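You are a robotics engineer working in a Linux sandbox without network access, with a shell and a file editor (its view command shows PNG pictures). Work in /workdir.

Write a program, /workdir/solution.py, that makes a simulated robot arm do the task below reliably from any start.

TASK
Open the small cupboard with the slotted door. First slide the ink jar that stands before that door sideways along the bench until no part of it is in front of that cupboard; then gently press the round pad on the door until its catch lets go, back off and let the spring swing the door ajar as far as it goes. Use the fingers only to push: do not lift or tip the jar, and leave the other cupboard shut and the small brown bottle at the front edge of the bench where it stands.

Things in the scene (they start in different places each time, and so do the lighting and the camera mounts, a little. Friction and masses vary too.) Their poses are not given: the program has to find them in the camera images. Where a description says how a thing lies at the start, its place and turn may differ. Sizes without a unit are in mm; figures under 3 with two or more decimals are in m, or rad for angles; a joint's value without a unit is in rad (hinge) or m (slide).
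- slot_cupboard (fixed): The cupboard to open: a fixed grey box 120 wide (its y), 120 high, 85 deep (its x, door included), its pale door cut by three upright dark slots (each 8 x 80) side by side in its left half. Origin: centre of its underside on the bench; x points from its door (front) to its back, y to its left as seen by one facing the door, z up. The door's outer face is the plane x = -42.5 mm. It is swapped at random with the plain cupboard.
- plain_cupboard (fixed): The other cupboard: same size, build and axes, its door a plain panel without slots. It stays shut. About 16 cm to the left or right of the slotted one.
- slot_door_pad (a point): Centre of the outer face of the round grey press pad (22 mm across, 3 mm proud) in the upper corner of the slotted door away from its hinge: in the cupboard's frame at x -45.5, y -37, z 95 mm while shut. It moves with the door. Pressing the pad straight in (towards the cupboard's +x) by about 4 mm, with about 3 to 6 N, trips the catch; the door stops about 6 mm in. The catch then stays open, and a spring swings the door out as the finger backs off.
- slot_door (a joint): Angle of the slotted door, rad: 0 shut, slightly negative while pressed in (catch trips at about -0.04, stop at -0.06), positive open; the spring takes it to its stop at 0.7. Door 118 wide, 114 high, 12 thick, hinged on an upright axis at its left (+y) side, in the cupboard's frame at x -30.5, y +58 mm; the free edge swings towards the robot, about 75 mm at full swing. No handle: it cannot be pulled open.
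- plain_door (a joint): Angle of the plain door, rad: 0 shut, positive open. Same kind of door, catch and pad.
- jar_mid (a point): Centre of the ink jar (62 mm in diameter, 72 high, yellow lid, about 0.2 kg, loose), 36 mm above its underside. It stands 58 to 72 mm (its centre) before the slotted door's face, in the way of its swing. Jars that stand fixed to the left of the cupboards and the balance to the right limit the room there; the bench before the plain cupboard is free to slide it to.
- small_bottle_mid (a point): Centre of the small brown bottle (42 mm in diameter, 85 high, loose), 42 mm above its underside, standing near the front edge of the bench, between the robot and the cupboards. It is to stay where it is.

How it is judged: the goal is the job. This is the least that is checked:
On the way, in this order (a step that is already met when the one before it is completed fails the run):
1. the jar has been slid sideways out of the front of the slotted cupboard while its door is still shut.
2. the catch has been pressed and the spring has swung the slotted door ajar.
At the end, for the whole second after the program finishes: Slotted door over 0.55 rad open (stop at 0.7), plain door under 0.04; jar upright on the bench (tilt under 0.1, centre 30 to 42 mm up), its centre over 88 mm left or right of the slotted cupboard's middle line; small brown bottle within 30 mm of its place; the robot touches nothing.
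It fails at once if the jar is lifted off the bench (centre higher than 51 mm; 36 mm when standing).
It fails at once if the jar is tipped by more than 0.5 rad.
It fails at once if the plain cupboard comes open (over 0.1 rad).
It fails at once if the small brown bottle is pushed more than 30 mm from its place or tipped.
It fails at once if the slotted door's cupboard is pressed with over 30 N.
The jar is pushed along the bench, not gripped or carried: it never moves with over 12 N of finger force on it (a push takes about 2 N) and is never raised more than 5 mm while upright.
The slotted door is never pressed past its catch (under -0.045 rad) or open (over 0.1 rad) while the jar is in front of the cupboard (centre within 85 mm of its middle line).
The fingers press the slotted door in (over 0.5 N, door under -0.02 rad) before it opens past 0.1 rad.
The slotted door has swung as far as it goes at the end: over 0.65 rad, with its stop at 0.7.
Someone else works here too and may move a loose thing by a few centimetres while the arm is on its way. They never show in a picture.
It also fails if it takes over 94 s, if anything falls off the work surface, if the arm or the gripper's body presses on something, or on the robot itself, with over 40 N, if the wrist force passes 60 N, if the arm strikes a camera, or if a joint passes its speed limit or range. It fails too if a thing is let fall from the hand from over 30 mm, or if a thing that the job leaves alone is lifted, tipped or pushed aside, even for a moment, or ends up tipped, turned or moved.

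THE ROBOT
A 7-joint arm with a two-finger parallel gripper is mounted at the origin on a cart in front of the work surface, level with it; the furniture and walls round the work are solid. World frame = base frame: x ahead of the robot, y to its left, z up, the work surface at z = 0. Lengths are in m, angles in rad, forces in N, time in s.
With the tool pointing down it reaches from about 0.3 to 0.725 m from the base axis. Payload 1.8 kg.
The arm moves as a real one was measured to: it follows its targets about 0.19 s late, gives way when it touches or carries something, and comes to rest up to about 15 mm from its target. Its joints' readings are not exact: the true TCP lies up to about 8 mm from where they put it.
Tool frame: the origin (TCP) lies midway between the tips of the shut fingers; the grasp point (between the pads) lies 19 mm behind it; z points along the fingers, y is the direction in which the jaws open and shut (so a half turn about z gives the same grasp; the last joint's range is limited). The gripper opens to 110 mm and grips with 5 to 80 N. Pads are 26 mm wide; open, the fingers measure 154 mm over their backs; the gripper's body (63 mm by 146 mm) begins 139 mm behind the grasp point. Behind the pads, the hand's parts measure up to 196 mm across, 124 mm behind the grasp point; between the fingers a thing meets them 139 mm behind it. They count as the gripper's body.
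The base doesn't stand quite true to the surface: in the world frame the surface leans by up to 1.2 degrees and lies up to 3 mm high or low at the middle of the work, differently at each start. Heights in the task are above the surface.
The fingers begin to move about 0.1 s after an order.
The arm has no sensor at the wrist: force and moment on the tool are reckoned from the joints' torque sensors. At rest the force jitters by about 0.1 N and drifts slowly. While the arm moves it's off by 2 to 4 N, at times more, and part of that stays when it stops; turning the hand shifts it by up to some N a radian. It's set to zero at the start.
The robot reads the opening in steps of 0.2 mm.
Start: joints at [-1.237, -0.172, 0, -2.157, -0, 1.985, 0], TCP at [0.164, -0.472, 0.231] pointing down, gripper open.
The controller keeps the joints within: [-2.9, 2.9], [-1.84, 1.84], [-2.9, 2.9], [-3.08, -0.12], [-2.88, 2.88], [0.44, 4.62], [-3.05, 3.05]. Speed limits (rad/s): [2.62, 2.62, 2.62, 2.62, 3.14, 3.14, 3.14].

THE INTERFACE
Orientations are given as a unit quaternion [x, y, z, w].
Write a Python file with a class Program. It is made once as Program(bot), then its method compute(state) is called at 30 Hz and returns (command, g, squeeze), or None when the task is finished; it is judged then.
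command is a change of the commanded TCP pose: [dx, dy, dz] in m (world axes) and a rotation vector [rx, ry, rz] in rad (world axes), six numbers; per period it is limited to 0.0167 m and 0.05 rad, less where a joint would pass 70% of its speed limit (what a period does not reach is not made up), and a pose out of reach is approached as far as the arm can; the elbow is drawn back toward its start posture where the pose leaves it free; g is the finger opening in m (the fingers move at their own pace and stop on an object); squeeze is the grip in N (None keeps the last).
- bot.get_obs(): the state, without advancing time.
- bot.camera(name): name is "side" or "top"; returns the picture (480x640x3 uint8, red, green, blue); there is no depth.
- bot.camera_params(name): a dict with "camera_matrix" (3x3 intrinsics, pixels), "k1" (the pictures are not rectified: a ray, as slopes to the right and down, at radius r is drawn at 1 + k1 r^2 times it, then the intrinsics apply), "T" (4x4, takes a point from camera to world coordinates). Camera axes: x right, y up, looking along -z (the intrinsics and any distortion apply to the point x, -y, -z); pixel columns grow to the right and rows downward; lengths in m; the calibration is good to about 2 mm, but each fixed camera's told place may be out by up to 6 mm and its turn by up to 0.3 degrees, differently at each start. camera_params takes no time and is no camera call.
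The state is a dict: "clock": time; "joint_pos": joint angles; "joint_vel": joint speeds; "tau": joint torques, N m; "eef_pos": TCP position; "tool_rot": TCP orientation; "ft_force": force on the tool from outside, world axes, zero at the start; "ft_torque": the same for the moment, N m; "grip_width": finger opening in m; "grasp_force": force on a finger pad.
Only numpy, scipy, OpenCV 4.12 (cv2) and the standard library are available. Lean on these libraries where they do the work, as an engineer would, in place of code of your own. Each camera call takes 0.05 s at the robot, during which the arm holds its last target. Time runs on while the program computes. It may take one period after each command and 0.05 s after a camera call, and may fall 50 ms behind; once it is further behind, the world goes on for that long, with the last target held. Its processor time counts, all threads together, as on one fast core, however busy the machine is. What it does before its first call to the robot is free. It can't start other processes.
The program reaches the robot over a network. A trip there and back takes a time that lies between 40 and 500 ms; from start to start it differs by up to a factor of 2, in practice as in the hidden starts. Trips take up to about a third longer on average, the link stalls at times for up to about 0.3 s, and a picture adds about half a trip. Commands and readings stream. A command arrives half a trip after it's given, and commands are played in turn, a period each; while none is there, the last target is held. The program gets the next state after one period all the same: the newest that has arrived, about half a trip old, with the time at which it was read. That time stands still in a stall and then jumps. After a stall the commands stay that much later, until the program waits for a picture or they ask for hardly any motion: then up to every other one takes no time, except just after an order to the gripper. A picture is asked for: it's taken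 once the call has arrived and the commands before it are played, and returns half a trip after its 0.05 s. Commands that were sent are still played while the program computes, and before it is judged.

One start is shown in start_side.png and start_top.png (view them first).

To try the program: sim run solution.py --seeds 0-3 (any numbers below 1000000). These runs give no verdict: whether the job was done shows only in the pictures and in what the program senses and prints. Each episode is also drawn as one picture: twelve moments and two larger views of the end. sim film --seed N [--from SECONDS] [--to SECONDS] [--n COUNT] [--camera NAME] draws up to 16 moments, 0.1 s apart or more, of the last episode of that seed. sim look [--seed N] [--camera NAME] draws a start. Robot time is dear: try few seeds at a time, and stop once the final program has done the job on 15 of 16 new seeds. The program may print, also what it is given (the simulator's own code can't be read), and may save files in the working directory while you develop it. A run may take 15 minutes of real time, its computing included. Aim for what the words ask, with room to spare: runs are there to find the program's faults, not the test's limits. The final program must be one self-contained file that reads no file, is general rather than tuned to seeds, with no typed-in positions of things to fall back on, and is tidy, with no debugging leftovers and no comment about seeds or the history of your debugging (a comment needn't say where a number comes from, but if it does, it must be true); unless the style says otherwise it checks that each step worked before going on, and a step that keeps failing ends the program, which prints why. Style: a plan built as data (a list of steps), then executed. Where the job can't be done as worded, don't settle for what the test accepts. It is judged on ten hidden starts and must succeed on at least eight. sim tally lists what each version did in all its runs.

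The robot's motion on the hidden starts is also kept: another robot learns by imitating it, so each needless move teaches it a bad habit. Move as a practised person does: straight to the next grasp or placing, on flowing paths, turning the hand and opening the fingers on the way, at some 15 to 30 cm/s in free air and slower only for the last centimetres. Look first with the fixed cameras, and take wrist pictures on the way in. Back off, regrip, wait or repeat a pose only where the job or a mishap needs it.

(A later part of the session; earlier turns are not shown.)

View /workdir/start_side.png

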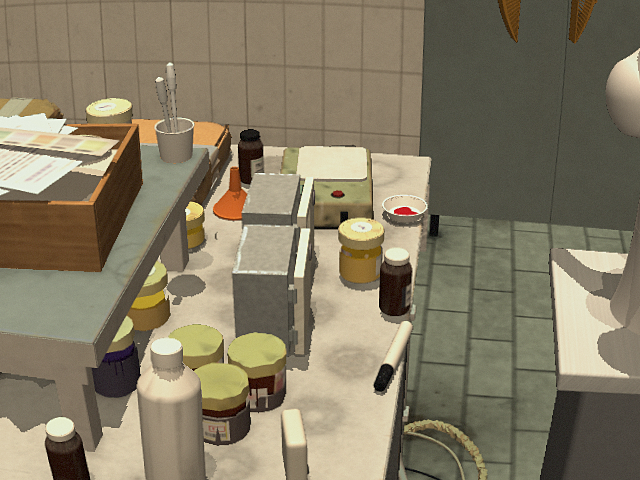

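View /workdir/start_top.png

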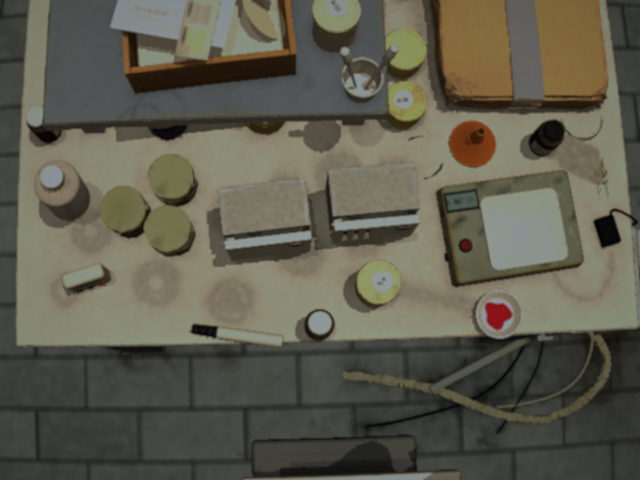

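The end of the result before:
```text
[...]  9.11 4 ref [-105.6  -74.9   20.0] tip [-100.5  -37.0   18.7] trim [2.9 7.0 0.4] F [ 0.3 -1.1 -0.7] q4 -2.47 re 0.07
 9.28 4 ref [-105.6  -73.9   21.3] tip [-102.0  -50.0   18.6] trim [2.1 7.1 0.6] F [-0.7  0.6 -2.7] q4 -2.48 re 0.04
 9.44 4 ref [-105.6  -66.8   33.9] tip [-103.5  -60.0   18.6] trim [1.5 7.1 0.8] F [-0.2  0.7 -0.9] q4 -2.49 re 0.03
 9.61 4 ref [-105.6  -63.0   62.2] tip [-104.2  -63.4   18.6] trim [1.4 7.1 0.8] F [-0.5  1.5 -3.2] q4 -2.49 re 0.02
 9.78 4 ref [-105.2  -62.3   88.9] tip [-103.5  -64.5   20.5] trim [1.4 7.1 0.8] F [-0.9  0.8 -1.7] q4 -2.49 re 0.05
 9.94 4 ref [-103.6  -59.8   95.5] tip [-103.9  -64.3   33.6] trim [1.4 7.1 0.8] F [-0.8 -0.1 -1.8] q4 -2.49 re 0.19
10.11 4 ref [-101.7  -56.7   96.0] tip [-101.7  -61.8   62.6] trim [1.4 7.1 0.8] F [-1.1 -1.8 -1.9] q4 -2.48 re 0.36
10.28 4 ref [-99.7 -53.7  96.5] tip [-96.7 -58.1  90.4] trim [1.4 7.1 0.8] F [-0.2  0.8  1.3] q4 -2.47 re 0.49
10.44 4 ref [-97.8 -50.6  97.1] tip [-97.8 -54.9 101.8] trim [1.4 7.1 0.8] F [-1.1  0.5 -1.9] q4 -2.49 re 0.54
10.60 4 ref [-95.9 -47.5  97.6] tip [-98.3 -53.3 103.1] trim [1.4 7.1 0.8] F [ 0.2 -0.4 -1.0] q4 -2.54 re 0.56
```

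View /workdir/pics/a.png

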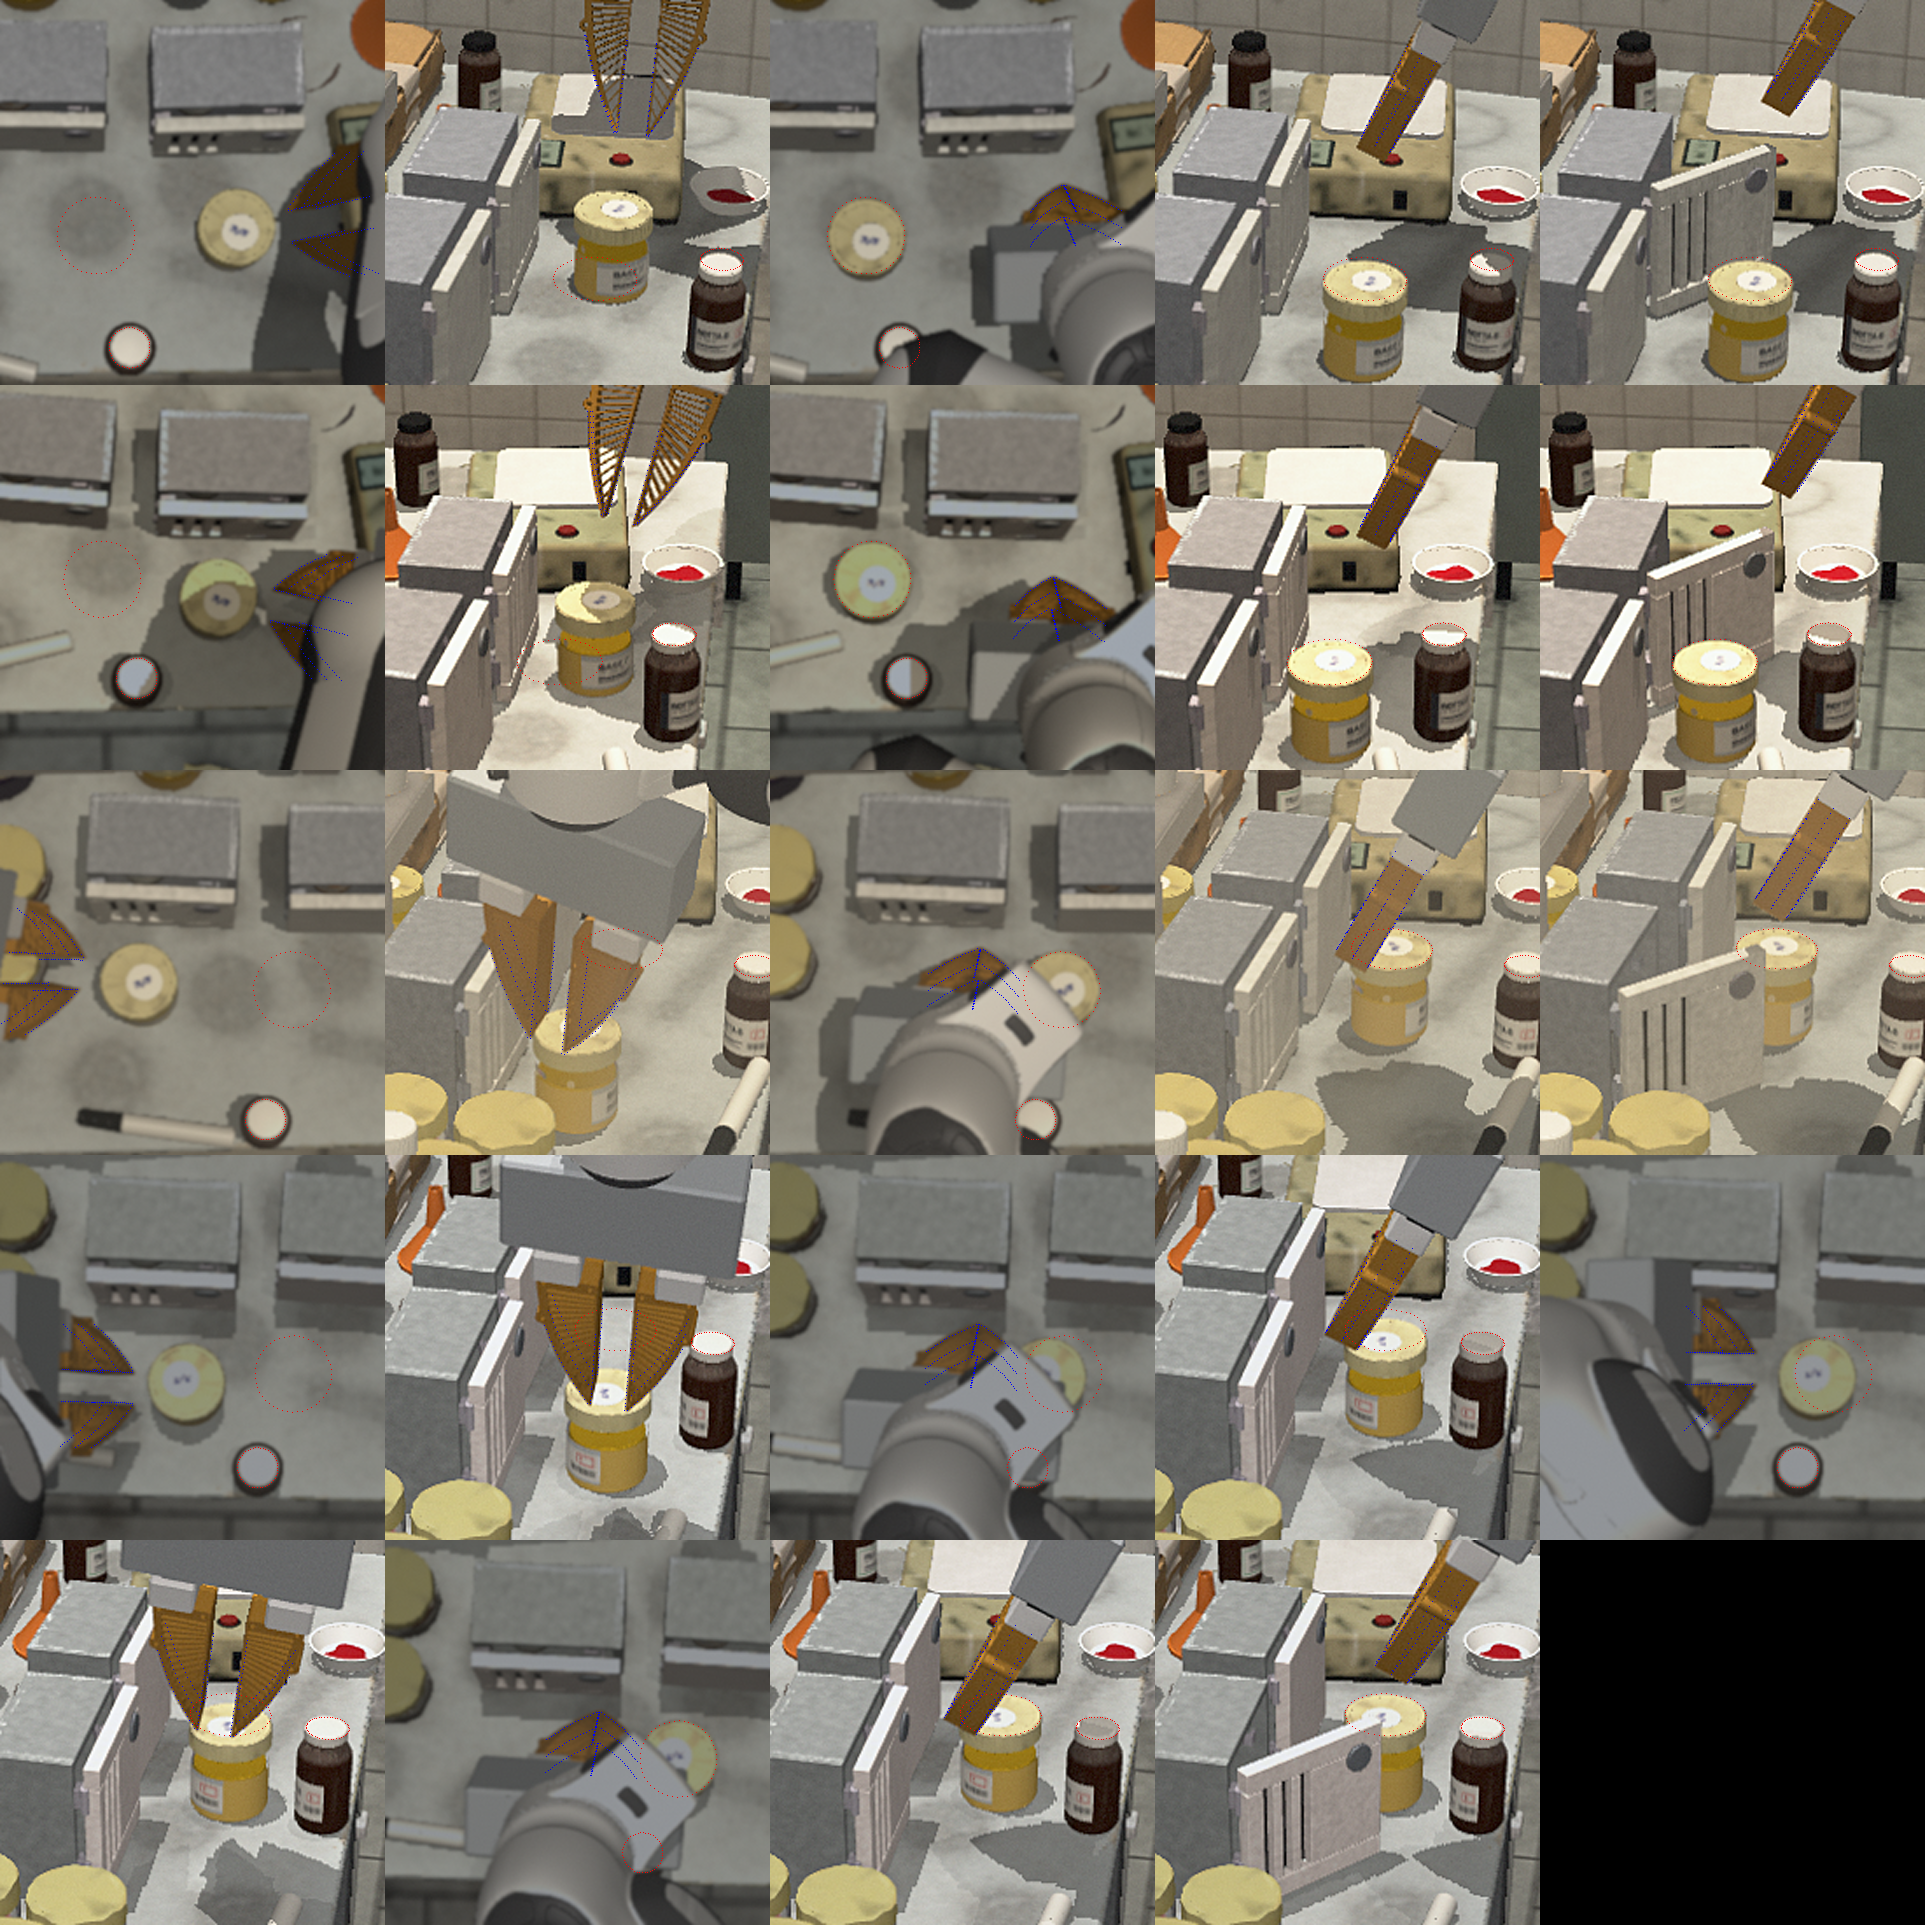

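```bash
cd /workdir; cat > fit.py <<'E'
import pickle,glob,numpy as np
from scipy.spatial.transform import Rotation as R
from scipy import optimize
np.set_printoptions(precision=4,suppress=True,linewidth=200)
A=[0,0,0,.0825,-.0825,0,.088];Dd=[.333,0,.316,0,.384,0,0];AL=np.array([0,-1,1,1,-1,1,1])*np.pi/2
def fk(q,L=0.107):
    T=np.eye(4);o=[];z=[]
    for a,d,al,t in zip(A,Dd,AL,q):
        ca,sa,c,s=np.cos(al),np.sin(al),np.cos(t),np.sin(t)
        T=T@np.array([[c,-s,0,a],[s*ca,c*ca,-sa,-d*sa],[s*sa,c*sa,ca,d*ca],[0,0,0,1]]);o.append(T[:3,3]);z.append(T[:3,2])
    return T,np.array(o),np.array(z)
logs=[pickle.load(open(f,'rb'))['log'] for f in sorted(glob.glob('data/run_*.pkl'))]
for e in logs[0][::100]:
    st=e['st'];T,o,z=fk(st['joint_pos']);print(T[:3,:3].T@(st['eef_pos']-T[:3,3]),(R.from_matrix(T[:3,:3]).inv()*R.from_quat(st['tool_rot'])).as_rotvec(),st['joint_pos'],st['joint_vel'])
E
python3 fit.py
```

```text
[ 0.     -0.      0.3483] [ 0.  0. -0.] [-1.237  -0.1727  0.     -2.1599  0.      1.9853 -0.    ] [-0.0002 -0.0007  0.0002 -0.0002  0.0002 -0.0008  0.    ]
[-0.     -0.      0.3483] [ 0. -0. -0.] [-0.6721 -0.2642  0.1948 -2.6395  0.7036  2.2737  0.6953] [ 0.0654  0.0002 -0.0465 -0.0117  0.0006  0.0588  0.0231]
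[-0.     -0.      0.3483] [ 0. -0.  0.] [-0.273  -0.0122  0.0866 -2.6807  1.1951  2.5629  0.232 ] [ 0.0001 -0.0941 -0.1519  0.0606 -0.3367 -0.1636  0.1846]
[ 0.     -0.      0.3483] [0. 0. 0.] [-0.1495 -0.4114  0.015  -2.987   0.3487  3.0067 -0.4107] [ 0.1365  0.15   -0.0818  0.0227 -0.0002  0.1829 -0.0001]
[-0.     -0.      0.3483] [0. 0. 0.] [-0.0712 -0.2249 -0.0628 -2.8646  0.313   3.0568 -0.3926] [ 0.0217 -0.1042 -0.0329 -0.162   0.0012  0.0526 -0.0003]
```

```bash
cd /workdir; sed -i '/^for e in logs\[0\]/,$d' fit.py; cat > fit2.py <<'E'
from fit import *
from scipy.spatial.transform import Slerp
def jac(q):
    T,o,z=fk(q);p=T[:3,3]+.3483*T[:3,2];return np.r_[np.cross(z,p-o).T,z.T]
segs=[]
for k,l in enumerate(logs):
    for n in (2,4,6):
        S=[e for e in l if e['npic']==n and e['cmd'] is not None]
        if len(S)<60: continue
        S=S[1:]
        if n==6: S=S[:60]
        t=np.array([e['st']['clock'] for e in S]);tc=np.arange(len(S))/30;tc+=np.median(t-tc)
        q=np.array([e['st']['joint_pos'] for e in S]);v=np.array([e['st']['joint_vel'] for e in S])
        segs.append(dict(k=k,n=n,t=t,tc=tc,q=q,v=v,J=np.array([jac(x) for x in q]),p=np.array([e['st']['eef_pos'] for e in S]),r=R.from_quat([e['st']['tool_rot'] for e in S]),pc=np.array([e['sent'] for e in S]),rc=Slerp(tc,R.from_quat([e['rot'] for e in S]))))
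def err(s,d):
    tt=np.clip(s['t']-d,s['tc'][0],s['tc'][-1])
    return np.c_[np.array([np.interp(tt,s['tc'],c) for c in s['pc'].T]).T-s['p'],(s['rc'](tt)*s['r'].inv()).as_rotvec()]
W=np.r_[1,1,1,.3,.3,.3]
def feats(s,v0):
    v=s['v'];a=np.gradient(v,axis=0)*30
    from scipy.ndimage import gaussian_filter1d as G
    return np.concatenate([s['J']*f[:,None,:] for f in (v,np.tanh(v/v0),np.ones_like(v),G(a,1.5,axis=0))],-1)
if __name__=='__main__':
 for v0 in (.003,.01,.04):
  for s in segs: s['X']=feats(s,v0);s['d']=.25
  X=np.concatenate([(s['X']*W[:,None])[18:].reshape(-1,28) for s in segs])
  for it in range(25):
    y=np.concatenate([(err(s,s['d'])*W)[18:].ravel() for s in segs]);c=np.linalg.lstsq(X,y,rcond=None)[0]
    for s in segs: s['d']=optimize.minimize_scalar(lambda d:(((err(s,d)-s['X']@c)*W)[18:]**2).sum(),bounds=(0,.8),method='bounded').x
  print(v0,c.reshape(4,7),sep='\n');print(np.array([s['d'] for s in segs]))
  print('res',np.array([np.sqrt(((err(s,s['d'])-s['X']@c)[18:,:3]**2).sum(1).mean()) for s in segs])*1e3)
 print('raw',np.array([optimize.minimize_scalar(lambda d:np.sqrt((err(s,d)[18:,:3]**2).sum(1).mean()),bounds=(0,1),method='bounded').fun for s in segs])*1e3)
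E
python3 fit2.py
```

```text
0.003
[[ 0.1304  0.1698  0.1244  0.1703  0.1247  0.1527  0.1378]
 [ 0.0012  0.0045  0.0023  0.0024  0.0099  0.0125  0.0127]
 [ 0.0026 -0.0017  0.0012  0.0025  0.0054 -0.001   0.0002]
 [ 0.0066  0.0137  0.0059  0.0112  0.0014  0.0039  0.0038]]
[0.4893 0.5077 0.5856 0.3027 0.3175 0.4538 0.433  0.4433 0.4317 0.3334 0.3466 0.4544 0.4838 0.5038 0.5923 0.3408 0.3527 0.5055]
res [6.0349 6.1475 3.0286 7.3225 5.6355 4.3999 6.8438 6.7302 5.3046 5.0641 5.6484 4.9048 4.8415 5.845  4.0424 7.2835 4.7128 4.147 ]
0.01
[[ 0.1305  0.1688  0.1241  0.17    0.1227  0.1494  0.1371]
 [ 0.0011  0.0048  0.0024  0.0026  0.0107  0.0139  0.0132]
 [ 0.0026 -0.0018  0.0012  0.0025  0.0054 -0.0009  0.0001]
 [ 0.0065  0.0137  0.0059  0.011   0.0013  0.0037  0.0039]]
[0.489  0.507  0.5862 0.3031 0.3173 0.4539 0.4329 0.4432 0.432  0.3325 0.3457 0.4543 0.4829 0.5037 0.592  0.3409 0.3525 0.5035]
res [6.0267 6.178  3.217  7.2522 5.5745 4.3993 7.0073 6.5764 5.2063 5.0618 5.4696 4.7406 4.7841 5.9841 3.9027 7.4565 4.7105 4.0984]
0.04
[[ 0.1313  0.1674  0.1239  0.1695  0.1187  0.1453  0.1354]
 [ 0.0005  0.005   0.0024  0.0025  0.0117  0.0151  0.0141]
 [ 0.0031 -0.0022  0.0007  0.0023  0.0055 -0.0003 -0.0001]
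 [ 0.0066  0.0139  0.006   0.0112  0.0014  0.0038  0.004 ]]
[0.4911 0.5071 0.594  0.3038 0.3175 0.4599 0.4333 0.444  0.4341 0.3338 0.3454 0.4576 0.4844 0.504  0.5949 0.3417 0.3535 0.5074]
res [6.2898 6.2806 3.3986 7.3721 5.8603 4.5132 7.0636 6.5054 5.023  5.3525 5.3647 4.6965 5.0311 5.9047 3.7466 7.7258 4.8073 4.0885]
raw [6.7108 6.5365 4.7316 6.7051 8.5327 7.4993 8.0082 9.7663 6.9135 7.1957 5.7822 6.5195 6.4067 5.9619 6.5901 9.1535 6.8276 6.1492]
```

```bash
cd /workdir; cat > fit3.py <<'E'
from fit2 import *
import cv2
c=np.array([[0.1305,0.1688,0.1241,0.17,0.1227,0.1494,0.1371],[0.0011,0.0048,0.0024,0.0026,0.0107,0.0139,0.0132],[0.0026,-0.0018,0.0012,0.0025,0.0054,-0.0009,0.0001],[0.0065,0.0137,0.0059,0.011,0.0013,0.0037,0.0039]]).ravel()
ims=[]
for s in segs:
    s['X']=feats(s,.01)
    d=optimize.minimize_scalar(lambda d:((((err(s,d)-s['X']@c)*W)[18:]).std(0)**2).sum(),bounds=(0,.8),method='bounded').x
    r=(err(s,d)-s['X']@c);print(s['k'],s['n'],round(d,2),r[18:,:3].mean(0)*1e3,r[18:,:3].std(0)*1e3)
    if s['n']==4:
        im=np.full((400,900,3),255,np.uint8);e=err(s,d+.15)
        for j,col in enumerate([(0,0,255),(0,160,0),(255,0,0)]):
            for y,w in((r,2),(e,1)): cv2.polylines(im,[np.c_[np.arange(len(y))*4,200-y[:,j]*1e4].astype(np.int32)],False,col,w)
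        for y in (100,200,300): cv2.line(im,(0,y),(900,y),(0,0,0))
        ims.append(im)
cv2.imwrite('pics/a.png',np.vstack([np.hstack(ims[i:i+2]) for i in (0,2,4)]))
E
python3 fit3.py
```

View /workdir/pics/a.png

```text
0 2 0.46 [ 2.5116  8.2636 -0.1816] [2.6641 2.8915 2.4031]
0 4 0.51 [-0.4066  0.6902  0.4322] [5.4545 1.9668 1.9668]
0 6 0.51 [ 2.9474 -0.088  -2.1163] [2.0705 0.7847 1.1419]
1 2 0.31 [-3.6483 -0.4347 -3.5014] [3.6059 3.4002 1.8945]
1 4 0.32 [0.1551 1.9036 0.5512] [3.122  3.5565 2.1384]
1 6 0.31 [ 5.6965  1.1844 -0.7559] [1.4317 1.1886 1.1654]
2 2 0.42 [-1.8123  3.1535 -3.8876] [4.1089 2.5991 1.9596]
2 4 0.44 [-1.2104 -1.0572  1.686 ] [3.5933 3.4074 3.718 ]
2 6 0.43 [1.6027 2.6559 0.4726] [2.7278 2.5456 1.8392]
3 2 0.33 [1.0563 2.2864 2.1397] [2.5524 2.7529 1.9209]
3 4 0.34 [-3.4413  0.3523  1.1896] [2.9186 2.0085 1.9777]
3 6 0.36 [ 5.3815 -1.5151 -0.7216] [2.26   0.7308 1.6094]
4 2 0.47 [1.7137 3.8319 1.5034] [2.2298 2.4213 2.1381]
4 4 0.5 [-3.9231  1.0078  1.0048] [2.9523 2.3493 2.0405]
4 6 0.54 [ 3.0294 -1.5384 -0.7712] [2.3908 1.3229 0.9495]
5 2 0.33 [-2.171   2.1691 -3.8199] [4.5394 2.9236 2.1164]
5 4 0.36 [1.4932 1.0811 1.1721] [2.3953 2.932  1.5914]
5 6 0.36 [ 5.7549  0.421  -0.0991] [1.6471 1.1494 1.8759]
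```

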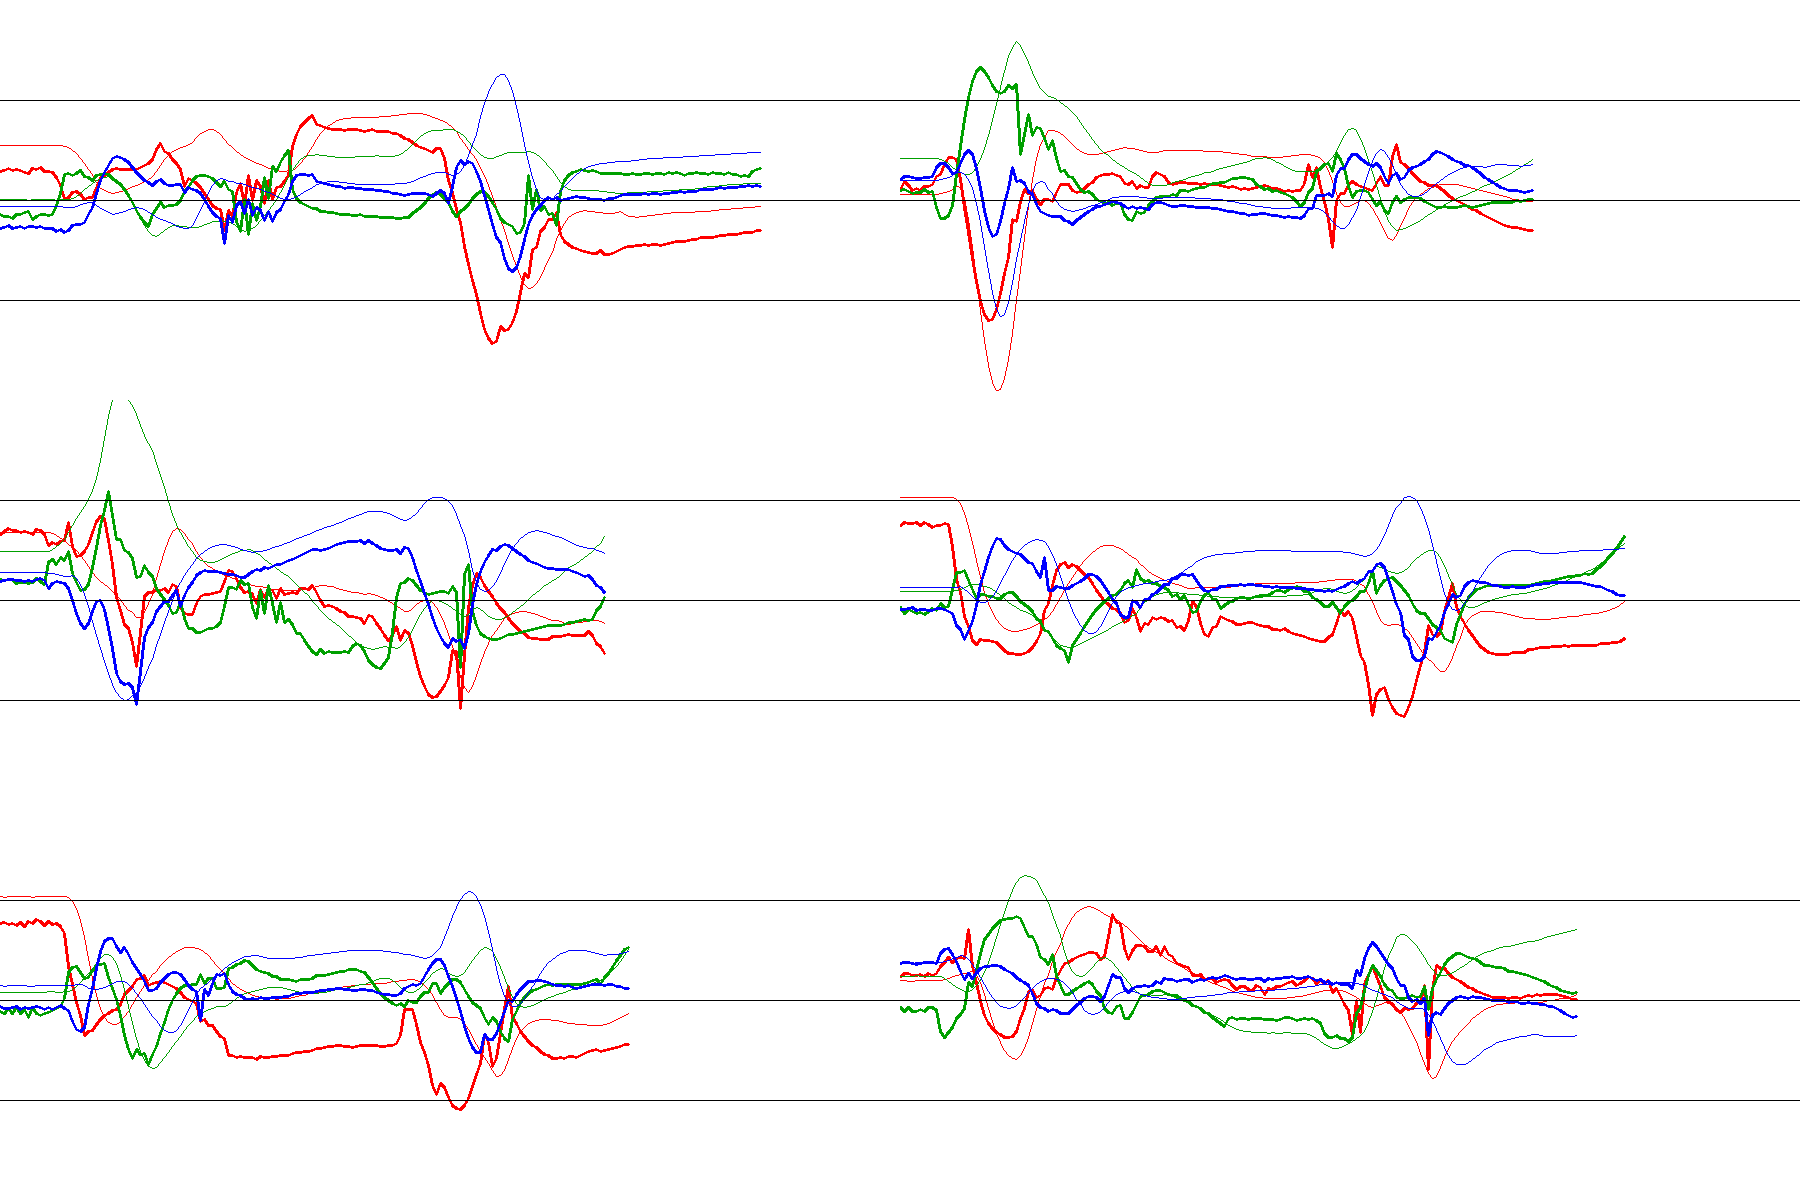

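```bash
cd /workdir; cat > fit3.py <<'E'
from fit2 import *
np.set_printoptions(precision=2)
for s in segs:
    if s['k']==2 and s['n'] in(2,4):
        e=err(s,.58)
        for i in (range(len(e)-30,len(e),3) if s['n']==2 else range(0,120,3)): print(i,s['q'][i],s['v'][i],e[i,:3]*1e3,e[i,3:]*100)
E
python3 fit3.py
```

```text
74 [-0.65 -0.87  0.66 -2.8   0.32  2.13  1.15] [0.34 0.09 0.59 0.12 0.08 0.11 0.95] [6.52 1.79 0.9 ] [ 1.25 -2.23 -0.84]
77 [-0.62 -0.85  0.72 -2.79  0.32  2.14  1.25] [0.26 0.21 0.58 0.23 0.   0.12 0.97] [ 8.37  5.14 -0.12] [ 2.27 -1.72 -0.74]
80 [-0.6  -0.83  0.78 -2.76  0.32  2.15  1.34] [0.16 0.33 0.57 0.3  0.   0.13 0.92] [ 8.95  6.74 -1.15] [ 2.69 -1.09 -0.67]
83 [-0.59 -0.79  0.83 -2.73  0.32  2.17  1.43] [ 0.05  0.41  0.56  0.34 -0.03  0.15  0.84] [ 8.96  6.06 -1.27] [ 2.3  -0.55 -0.56]
86 [-0.58 -0.75  0.89 -2.69  0.31  2.18  1.51] [-0.    0.47  0.51  0.34 -0.19  0.16  0.82] [ 9.08  5.72 -1.13] [ 2.06 -0.33 -0.5 ]
89 [-0.58 -0.7   0.93 -2.66  0.29  2.2   1.6 ] [-0.01  0.52  0.46  0.32 -0.29  0.16  0.82] [ 9.76  5.27 -0.89] [ 2.03 -0.27 -0.58]
92 [-0.59 -0.64  0.98 -2.63  0.25  2.22  1.68] [-0.11  0.53  0.49  0.34 -0.36  0.15  0.81] [10.86  4.76 -0.48] [ 2.12 -0.32 -0.66]
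95 [-0.61 -0.59  1.03 -2.59  0.21  2.23  1.76] [-0.24  0.54  0.57  0.37 -0.43  0.12  0.8 ] [11.7   5.34 -0.09] [ 2.43 -0.39 -0.67]
98 [-0.63 -0.54  1.09 -2.56  0.17  2.24  1.83] [-0.36  0.55  0.64  0.39 -0.48  0.09  0.79] [12.22  6.87  0.28] [ 2.83 -0.48 -0.66]
101 [-0.68 -0.48  1.16 -2.51  0.12  2.24  1.91] [-0.44  0.54  0.66  0.38 -0.51  0.04  0.74] [12.63  8.9   0.71] [ 3.23 -0.63 -0.68]
0 [-0.79 -0.28  1.3  -2.41 -0.08  2.25  2.13] [ 0. -0. -0. -0. -0.  0.  0.] [6.77 4.84 2.71] [ 0.78 -1.56 -0.11]
3 [-0.79 -0.28  1.3  -2.41 -0.08  2.25  2.13] [-0. -0.  0. -0. -0. -0.  0.] [6.78 4.81 2.72] [ 0.78 -1.57 -0.12]
6 [-0.79 -0.28  1.3  -2.41 -0.08  2.25  2.13] [-0. -0.  0.  0.  0. -0. -0.] [6.78 4.84 2.72] [ 0.78 -1.57 -0.12]
9 [-0.79 -0.28  1.3  -2.41 -0.08  2.25  2.13] [ 0.  0. -0. -0. -0. -0. -0.] [6.78 4.83 2.72] [ 0.78 -1.57 -0.12]
12 [-0.79 -0.28  1.3  -2.41 -0.08  2.25  2.13] [ 0.    0.    0.    0.   -0.02 -0.    0.01] [6.74 4.86 2.7 ] [ 0.79 -1.56 -0.12]
15 [-0.79 -0.28  1.3  -2.41 -0.08  2.25  2.13] [ 0.    0.03 -0.    0.   -0.11  0.    0.08] [6.17 5.68 2.42] [ 1.12 -1.36 -0.13]
18 [-0.79 -0.27  1.3  -2.41 -0.1   2.25  2.14] [ 0.    0.12  0.    0.   -0.24  0.01  0.18] [5.33 7.49 2.27] [ 1.76 -1.09 -0.1 ]
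21 [-0.79 -0.25  1.3  -2.41 -0.13  2.25  2.17] [-0.01  0.29  0.01 -0.   -0.47  0.1   0.35] [ 4.14  9.43 -0.11] [ 2.77 -0.54 -0.16]
24 [-0.8  -0.21  1.31 -2.41 -0.2   2.27  2.22] [-0.21  0.54  0.2  -0.01 -0.87  0.13  0.63] [ 2.59 12.28 -4.71] [ 4.5   0.35 -0.36]
27 [-0.82 -0.14  1.33 -2.41 -0.31  2.28  2.3 ] [-0.03  0.84 -0.01 -0.03 -1.28  0.06  0.94] [ 1.56 18.41 -8.74] [ 7.12  1.3  -0.5 ]
30 [-0.81 -0.06  1.32 -2.41 -0.42  2.28  2.38] [ 0.21  0.94 -0.3  -0.   -1.1   0.07  0.81] [  0.2   21.05 -11.1 ] [ 7.65  1.88 -0.41]
33 [-0.77  0.04  1.26 -2.41 -0.53  2.29  2.46] [ 0.56  0.83 -0.67  0.01 -0.84  0.11  0.61] [ -1.27  19.5  -10.95] [ 5.6   1.6  -0.16]
36 [-0.71  0.11  1.19 -2.41 -0.6   2.3   2.51] [ 0.65  0.64 -0.73 -0.   -0.59  0.11  0.46] [-1.27 16.53 -9.18] [3.54 0.78 0.02]
39 [-0.64  0.17  1.12 -2.41 -0.64  2.31  2.55] [ 0.58  0.44 -0.63  0.   -0.31  0.1   0.26] [ 2.13 13.63 -5.71] [ 2.08 -0.69  0.21]
42 [-0.59  0.2   1.07 -2.41 -0.66  2.32  2.56] [ 0.46  0.2  -0.49  0.   -0.04  0.1   0.05] [ 5.86  9.72 -1.69] [ 0.95 -2.21  0.37]
45 [-0.55  0.21  1.02 -2.41 -0.66  2.33  2.56] [ 0.37 -0.01 -0.39 -0.02 -0.    0.1   0.  ] [6.91 6.54 1.64] [ 0.45 -2.94  0.33]
48 [-0.52  0.21  0.99 -2.41 -0.66  2.34  2.56] [ 0.33 -0.03 -0.34 -0.01 -0.    0.08  0.  ] [5.51 4.65 3.51] [ 0.48 -2.82  0.21]
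51 [-0.48  0.2   0.95 -2.41 -0.66  2.35  2.56] [ 0.32 -0.08 -0.35 -0.03  0.05  0.06 -0.  ] [3.66 3.51 4.88] [ 0.67 -2.52  0.32]
54 [-0.45  0.19  0.92 -2.42 -0.65  2.35  2.56] [ 0.32 -0.1  -0.36 -0.03  0.05  0.03 -0.  ] [2.82 3.46 5.5 ] [ 0.88 -2.29  0.71]
57 [-0.42  0.18  0.88 -2.42 -0.65  2.35  2.56] [ 0.32 -0.1  -0.37 -0.03  0.03  0.   -0.01] [2.32 3.89 5.46] [ 1.09 -2.04  0.95]
60 [-0.39  0.17  0.84 -2.42 -0.65  2.35  2.56] [ 0.31 -0.09 -0.37 -0.03  0.   -0.   -0.02] [1.91 4.28 5.09] [ 1.24 -1.77  1.03]
63 [-0.36  0.16  0.81 -2.43 -0.65  2.35  2.56] [ 0.29 -0.08 -0.37 -0.03  0.    0.   -0.03] [1.53 4.18 4.79] [ 1.22 -1.57  1.08]
66 [-0.33  0.16  0.77 -2.43 -0.65  2.35  2.55] [ 0.27 -0.06 -0.37 -0.03  0.    0.   -0.04] [1.32 3.21 5.  ] [ 0.94 -1.48  1.16]
69 [-0.31  0.15  0.73 -2.43 -0.65  2.35  2.55] [ 0.25 -0.06 -0.35 -0.03  0.    0.   -0.04] [1.13 2.31 5.41] [ 0.56 -1.46  1.28]
72 [-0.28  0.15  0.7  -2.43 -0.65  2.35  2.55] [ 0.24 -0.05 -0.34 -0.03  0.    0.   -0.04] [1.03 1.49 5.81] [ 0.17 -1.45  1.41]
75 [-0.26  0.14  0.67 -2.44 -0.65  2.35  2.54] [ 0.23 -0.05 -0.33 -0.03 -0.   -0.   -0.03] [1.1  0.31 6.33] [-0.36 -1.46  1.59]
78 [-0.24  0.14  0.63 -2.44 -0.65  2.35  2.54] [ 0.22 -0.04 -0.32 -0.03 -0.    0.   -0.03] [ 1.33 -0.98  6.8 ] [-0.9  -1.48  1.79]
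81 [-0.21  0.13  0.6  -2.44 -0.65  2.35  2.54] [ 0.2  -0.04 -0.3  -0.03 -0.04  0.   -0.01] [ 1.5  -2.33  7.28] [-1.42 -1.47  1.93]
84 [-0.2   0.13  0.57 -2.45 -0.66  2.35  2.54] [ 0.19 -0.03 -0.29 -0.03 -0.07  0.    0.  ] [ 1.22 -3.34  7.68] [-1.79 -1.32  1.92]
87 [-0.18  0.13  0.54 -2.45 -0.66  2.35  2.54] [ 0.18 -0.02 -0.27 -0.03 -0.06  0.   -0.  ] [ 0.87 -4.32  8.15] [-2.14 -1.18  1.83]
90 [-0.16  0.13  0.52 -2.45 -0.67  2.35  2.54] [ 0.18 -0.02 -0.24 -0.02 -0.03 -0.   -0.01] [ 0.64 -5.1   8.62] [-2.42 -1.09  1.8 ]
93 [-0.14  0.12  0.5  -2.45 -0.67  2.35  2.54] [ 0.19 -0.02 -0.21 -0.01  0.   -0.   -0.01] [ 0.49 -5.08  8.9 ] [-2.47 -1.06  1.83]
96 [-0.12  0.12  0.48 -2.45 -0.67  2.35  2.54] [ 0.2  -0.02 -0.18 -0.   -0.    0.   -0.  ] [ 0.09 -4.67  8.81] [-2.27 -0.96  1.75]
99 [-0.1   0.12  0.46 -2.45 -0.67  2.35  2.54] [ 0.2  -0.05 -0.15 -0.   -0.   -0.02 -0.01] [-0.63 -4.75  8.44] [-1.99 -0.73  1.44]
102 [-0.08  0.11  0.45 -2.45 -0.67  2.35  2.53] [ 0.2  -0.12 -0.11  0.    0.11 -0.1  -0.08] [-1.13 -3.3   8.67] [-1.46 -0.46  0.92]
105 [-0.06  0.09  0.44 -2.45 -0.64  2.33  2.52] [ 0.21 -0.24 -0.09  0.04  0.31 -0.22 -0.23] [-0.17 -0.95 10.51] [-1.1  -0.57  0.75]
108 [-0.04  0.06  0.43 -2.44 -0.61  2.3   2.49] [ 0.21 -0.36 -0.1   0.08  0.39 -0.31 -0.36] [-0.28  0.14 12.11] [-0.77 -0.65  0.65]
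111 [-0.02  0.02  0.42 -2.44 -0.57  2.27  2.45] [ 0.19 -0.44 -0.12  0.06  0.31 -0.27 -0.48] [-2.37 -0.32 12.18] [-0.41 -0.38 -0.08]
114 [-0.   -0.02  0.41 -2.44 -0.55  2.25  2.39] [ 0.18 -0.42 -0.12 -0.02  0.11 -0.09 -0.62] [-6.08 -1.05 10.08] [-0.07  0.23 -1.62]
117 [ 0.02 -0.06  0.39 -2.44 -0.55  2.25  2.33] [ 0.19 -0.35 -0.12 -0.14 -0.   -0.   -0.73] [-9.17 -1.33  5.49] [ 0.32  0.59 -2.08]
```

```bash
cd /workdir; cat > ik.py <<'E'
from fit import *
import sys
exec(open('solution.py').read())
np.set_printoptions(precision=2)
Q0=np.array([-1.237,-0.172,0,-2.157,0,1.985,0])
def pose(q):
    T,o,z=fk(q);p=T[:3,3]+.3483*T[:3,2];return p,R.from_matrix(T[:3,:3]),np.r_[np.cross(z,p-o).T,z.T]
def step(q,p,r,k=.015):
    for i in range(3):
        a,b,J=pose(q);P=np.linalg.pinv(J);q=q+P@np.r_[p-a,(r*b.inv()).as_rotvec()]+(k*(np.eye(7)-P@J)@(Q0-q) if i==0 else 0)
    return q
def run(way,q,arm,blend):
    Q=[q]
    for c in arm.follow(way,blend): Q.append(step(Q[-1],arm.position,arm.rotation))
    return np.array(Q)
for hover,side in (((.44,.15,.11),-1),((.43,.2,.11),-1),((.49,.2,.11),-1),((.43,-.08,.11),1)):
  for bul in (0,.5,1,1.4):
    p,r,_=pose(Q0);arm=Arm(dict(eef_pos=p,tool_rot=r.as_quat(),grip_width=0));arm.trimming=False;hover=np.array(hover)
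    rot=Rotation.from_euler('xyz',[side*LOOK_LEAN[side],-.1,0])*JAWS_AHEAD
    way=[]
    for u in np.linspace(0,1,9)[1:]:
        lin=p+(hover-p)*u;rad=np.hypot(*p[:2])*(1-u)+u*np.hypot(*hover[:2]);n=np.hypot(*lin[:2])
        lin[:2]*=(n+bul*(rad-n))/n;lin[2]=hover[2]+(p[2]-hover[2])*(1-u**3)
        way.append((lin,Rotation.from_rotvec(u*(rot*r.inv()).as_rotvec())*r,FAST))
    Q=run(way,Q0,arm,.7)
    r2=Rotation.from_euler('xyz',[side*.28,-.1,0])*JAWS_AHEAD
    D=run([(np.r_[hover[:2],.07],r2,NEAR),(np.r_[hover[:2],.02],r2,NEAR)],Q[-1],arm,.4)
    print(hover,bul,len(Q)/30,Q[-1],np.abs(np.diff(D,axis=0)*30).max(0))
E
python3 ik.py
```

```text
[0.44 0.15 0.11] 0 3.2 [-1.   -0.82  1.46 -2.37  0.58  2.13  1.64] [0.28 0.1  0.43 0.15 0.24 0.35 0.1 ]
[0.44 0.15 0.11] 0.5 3.2666666666666666 [-0.98 -0.71  1.45 -2.38  0.46  2.18  1.72] [0.33 0.09 0.47 0.15 0.26 0.35 0.12]
[0.44 0.15 0.11] 1 3.466666666666667 [-0.94 -0.56  1.43 -2.4   0.29  2.23  1.85] [0.43 0.15 0.55 0.16 0.31 0.37 0.14]
[0.44 0.15 0.11] 1.4 3.7333333333333334 [-0.82 -0.31  1.33 -2.41 -0.03  2.26  2.09] [0.79 0.33 0.85 0.17 0.53 0.41 0.31]
[0.43 0.2  0.11] 0 3.3666666666666667 [-0.98 -0.89  1.5  -2.29  0.64  2.04  1.69] [0.21 0.06 0.38 0.16 0.25 0.33 0.1 ]
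[0.43 0.2  0.11] 0.5 3.433333333333333 [-0.97 -0.77  1.51 -2.31  0.52  2.1   1.78] [0.26 0.1  0.4  0.16 0.27 0.33 0.13]
[0.43 0.2  0.11] 1 3.7 [-0.95 -0.6   1.52 -2.32  0.33  2.17  1.92] [0.33 0.18 0.45 0.17 0.33 0.34 0.17]
[0.43 0.2  0.11] 1.4 4.0 [-0.64 -0.05  1.26 -2.32 -0.33  2.17  2.41] [0.54 0.47 0.58 0.15 0.6  0.27 0.46]
[0.49 0.2  0.11] 0 3.433333333333333 [-1.22 -0.83  1.63 -2.13  0.57  2.07  1.7 ] [0.17 0.15 0.29 0.15 0.3  0.28 0.15]
[0.49 0.2  0.11] 0.5 3.533333333333333 [-1.23 -0.71  1.68 -2.15  0.44  2.12  1.79] [0.19 0.21 0.29 0.15 0.35 0.27 0.19]
[0.49 0.2  0.11] 1 3.7666666666666666 [-0.41  0.23  1.01 -2.13 -0.59  2.06  2.52] [0.32 0.25 0.36 0.17 0.26 0.37 0.22]
[0.49 0.2  0.11] 1.4 4.066666666666666 [-0.22  0.17  0.81 -2.14 -0.52  2.09  2.47] [0.21 0.27 0.25 0.17 0.28 0.36 0.24]
[ 0.43 -0.08  0.11] 0 2.5 [-0.88 -0.13  0.42 -2.46  0.58  2.14  0.71] [0.12 0.36 0.22 0.32 0.14 0.68 0.27]
[ 0.43 -0.08  0.11] 0.5 2.533333333333333 [-0.87 -0.13  0.41 -2.46  0.58  2.14  0.71] [0.12 0.36 0.22 0.32 0.14 0.68 0.27]
[ 0.43 -0.08  0.11] 1 2.566666666666667 [-0.86 -0.13  0.4  -2.47  0.58  2.14  0.71] [0.12 0.36 0.22 0.32 0.14 0.68 0.27]
[ 0.43 -0.08  0.11] 1.4 2.6333333333333333 [-0.86 -0.13  0.39 -2.47  0.57  2.14  0.71] [0.11 0.36 0.22 0.32 0.14 0.68 0.27]
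```

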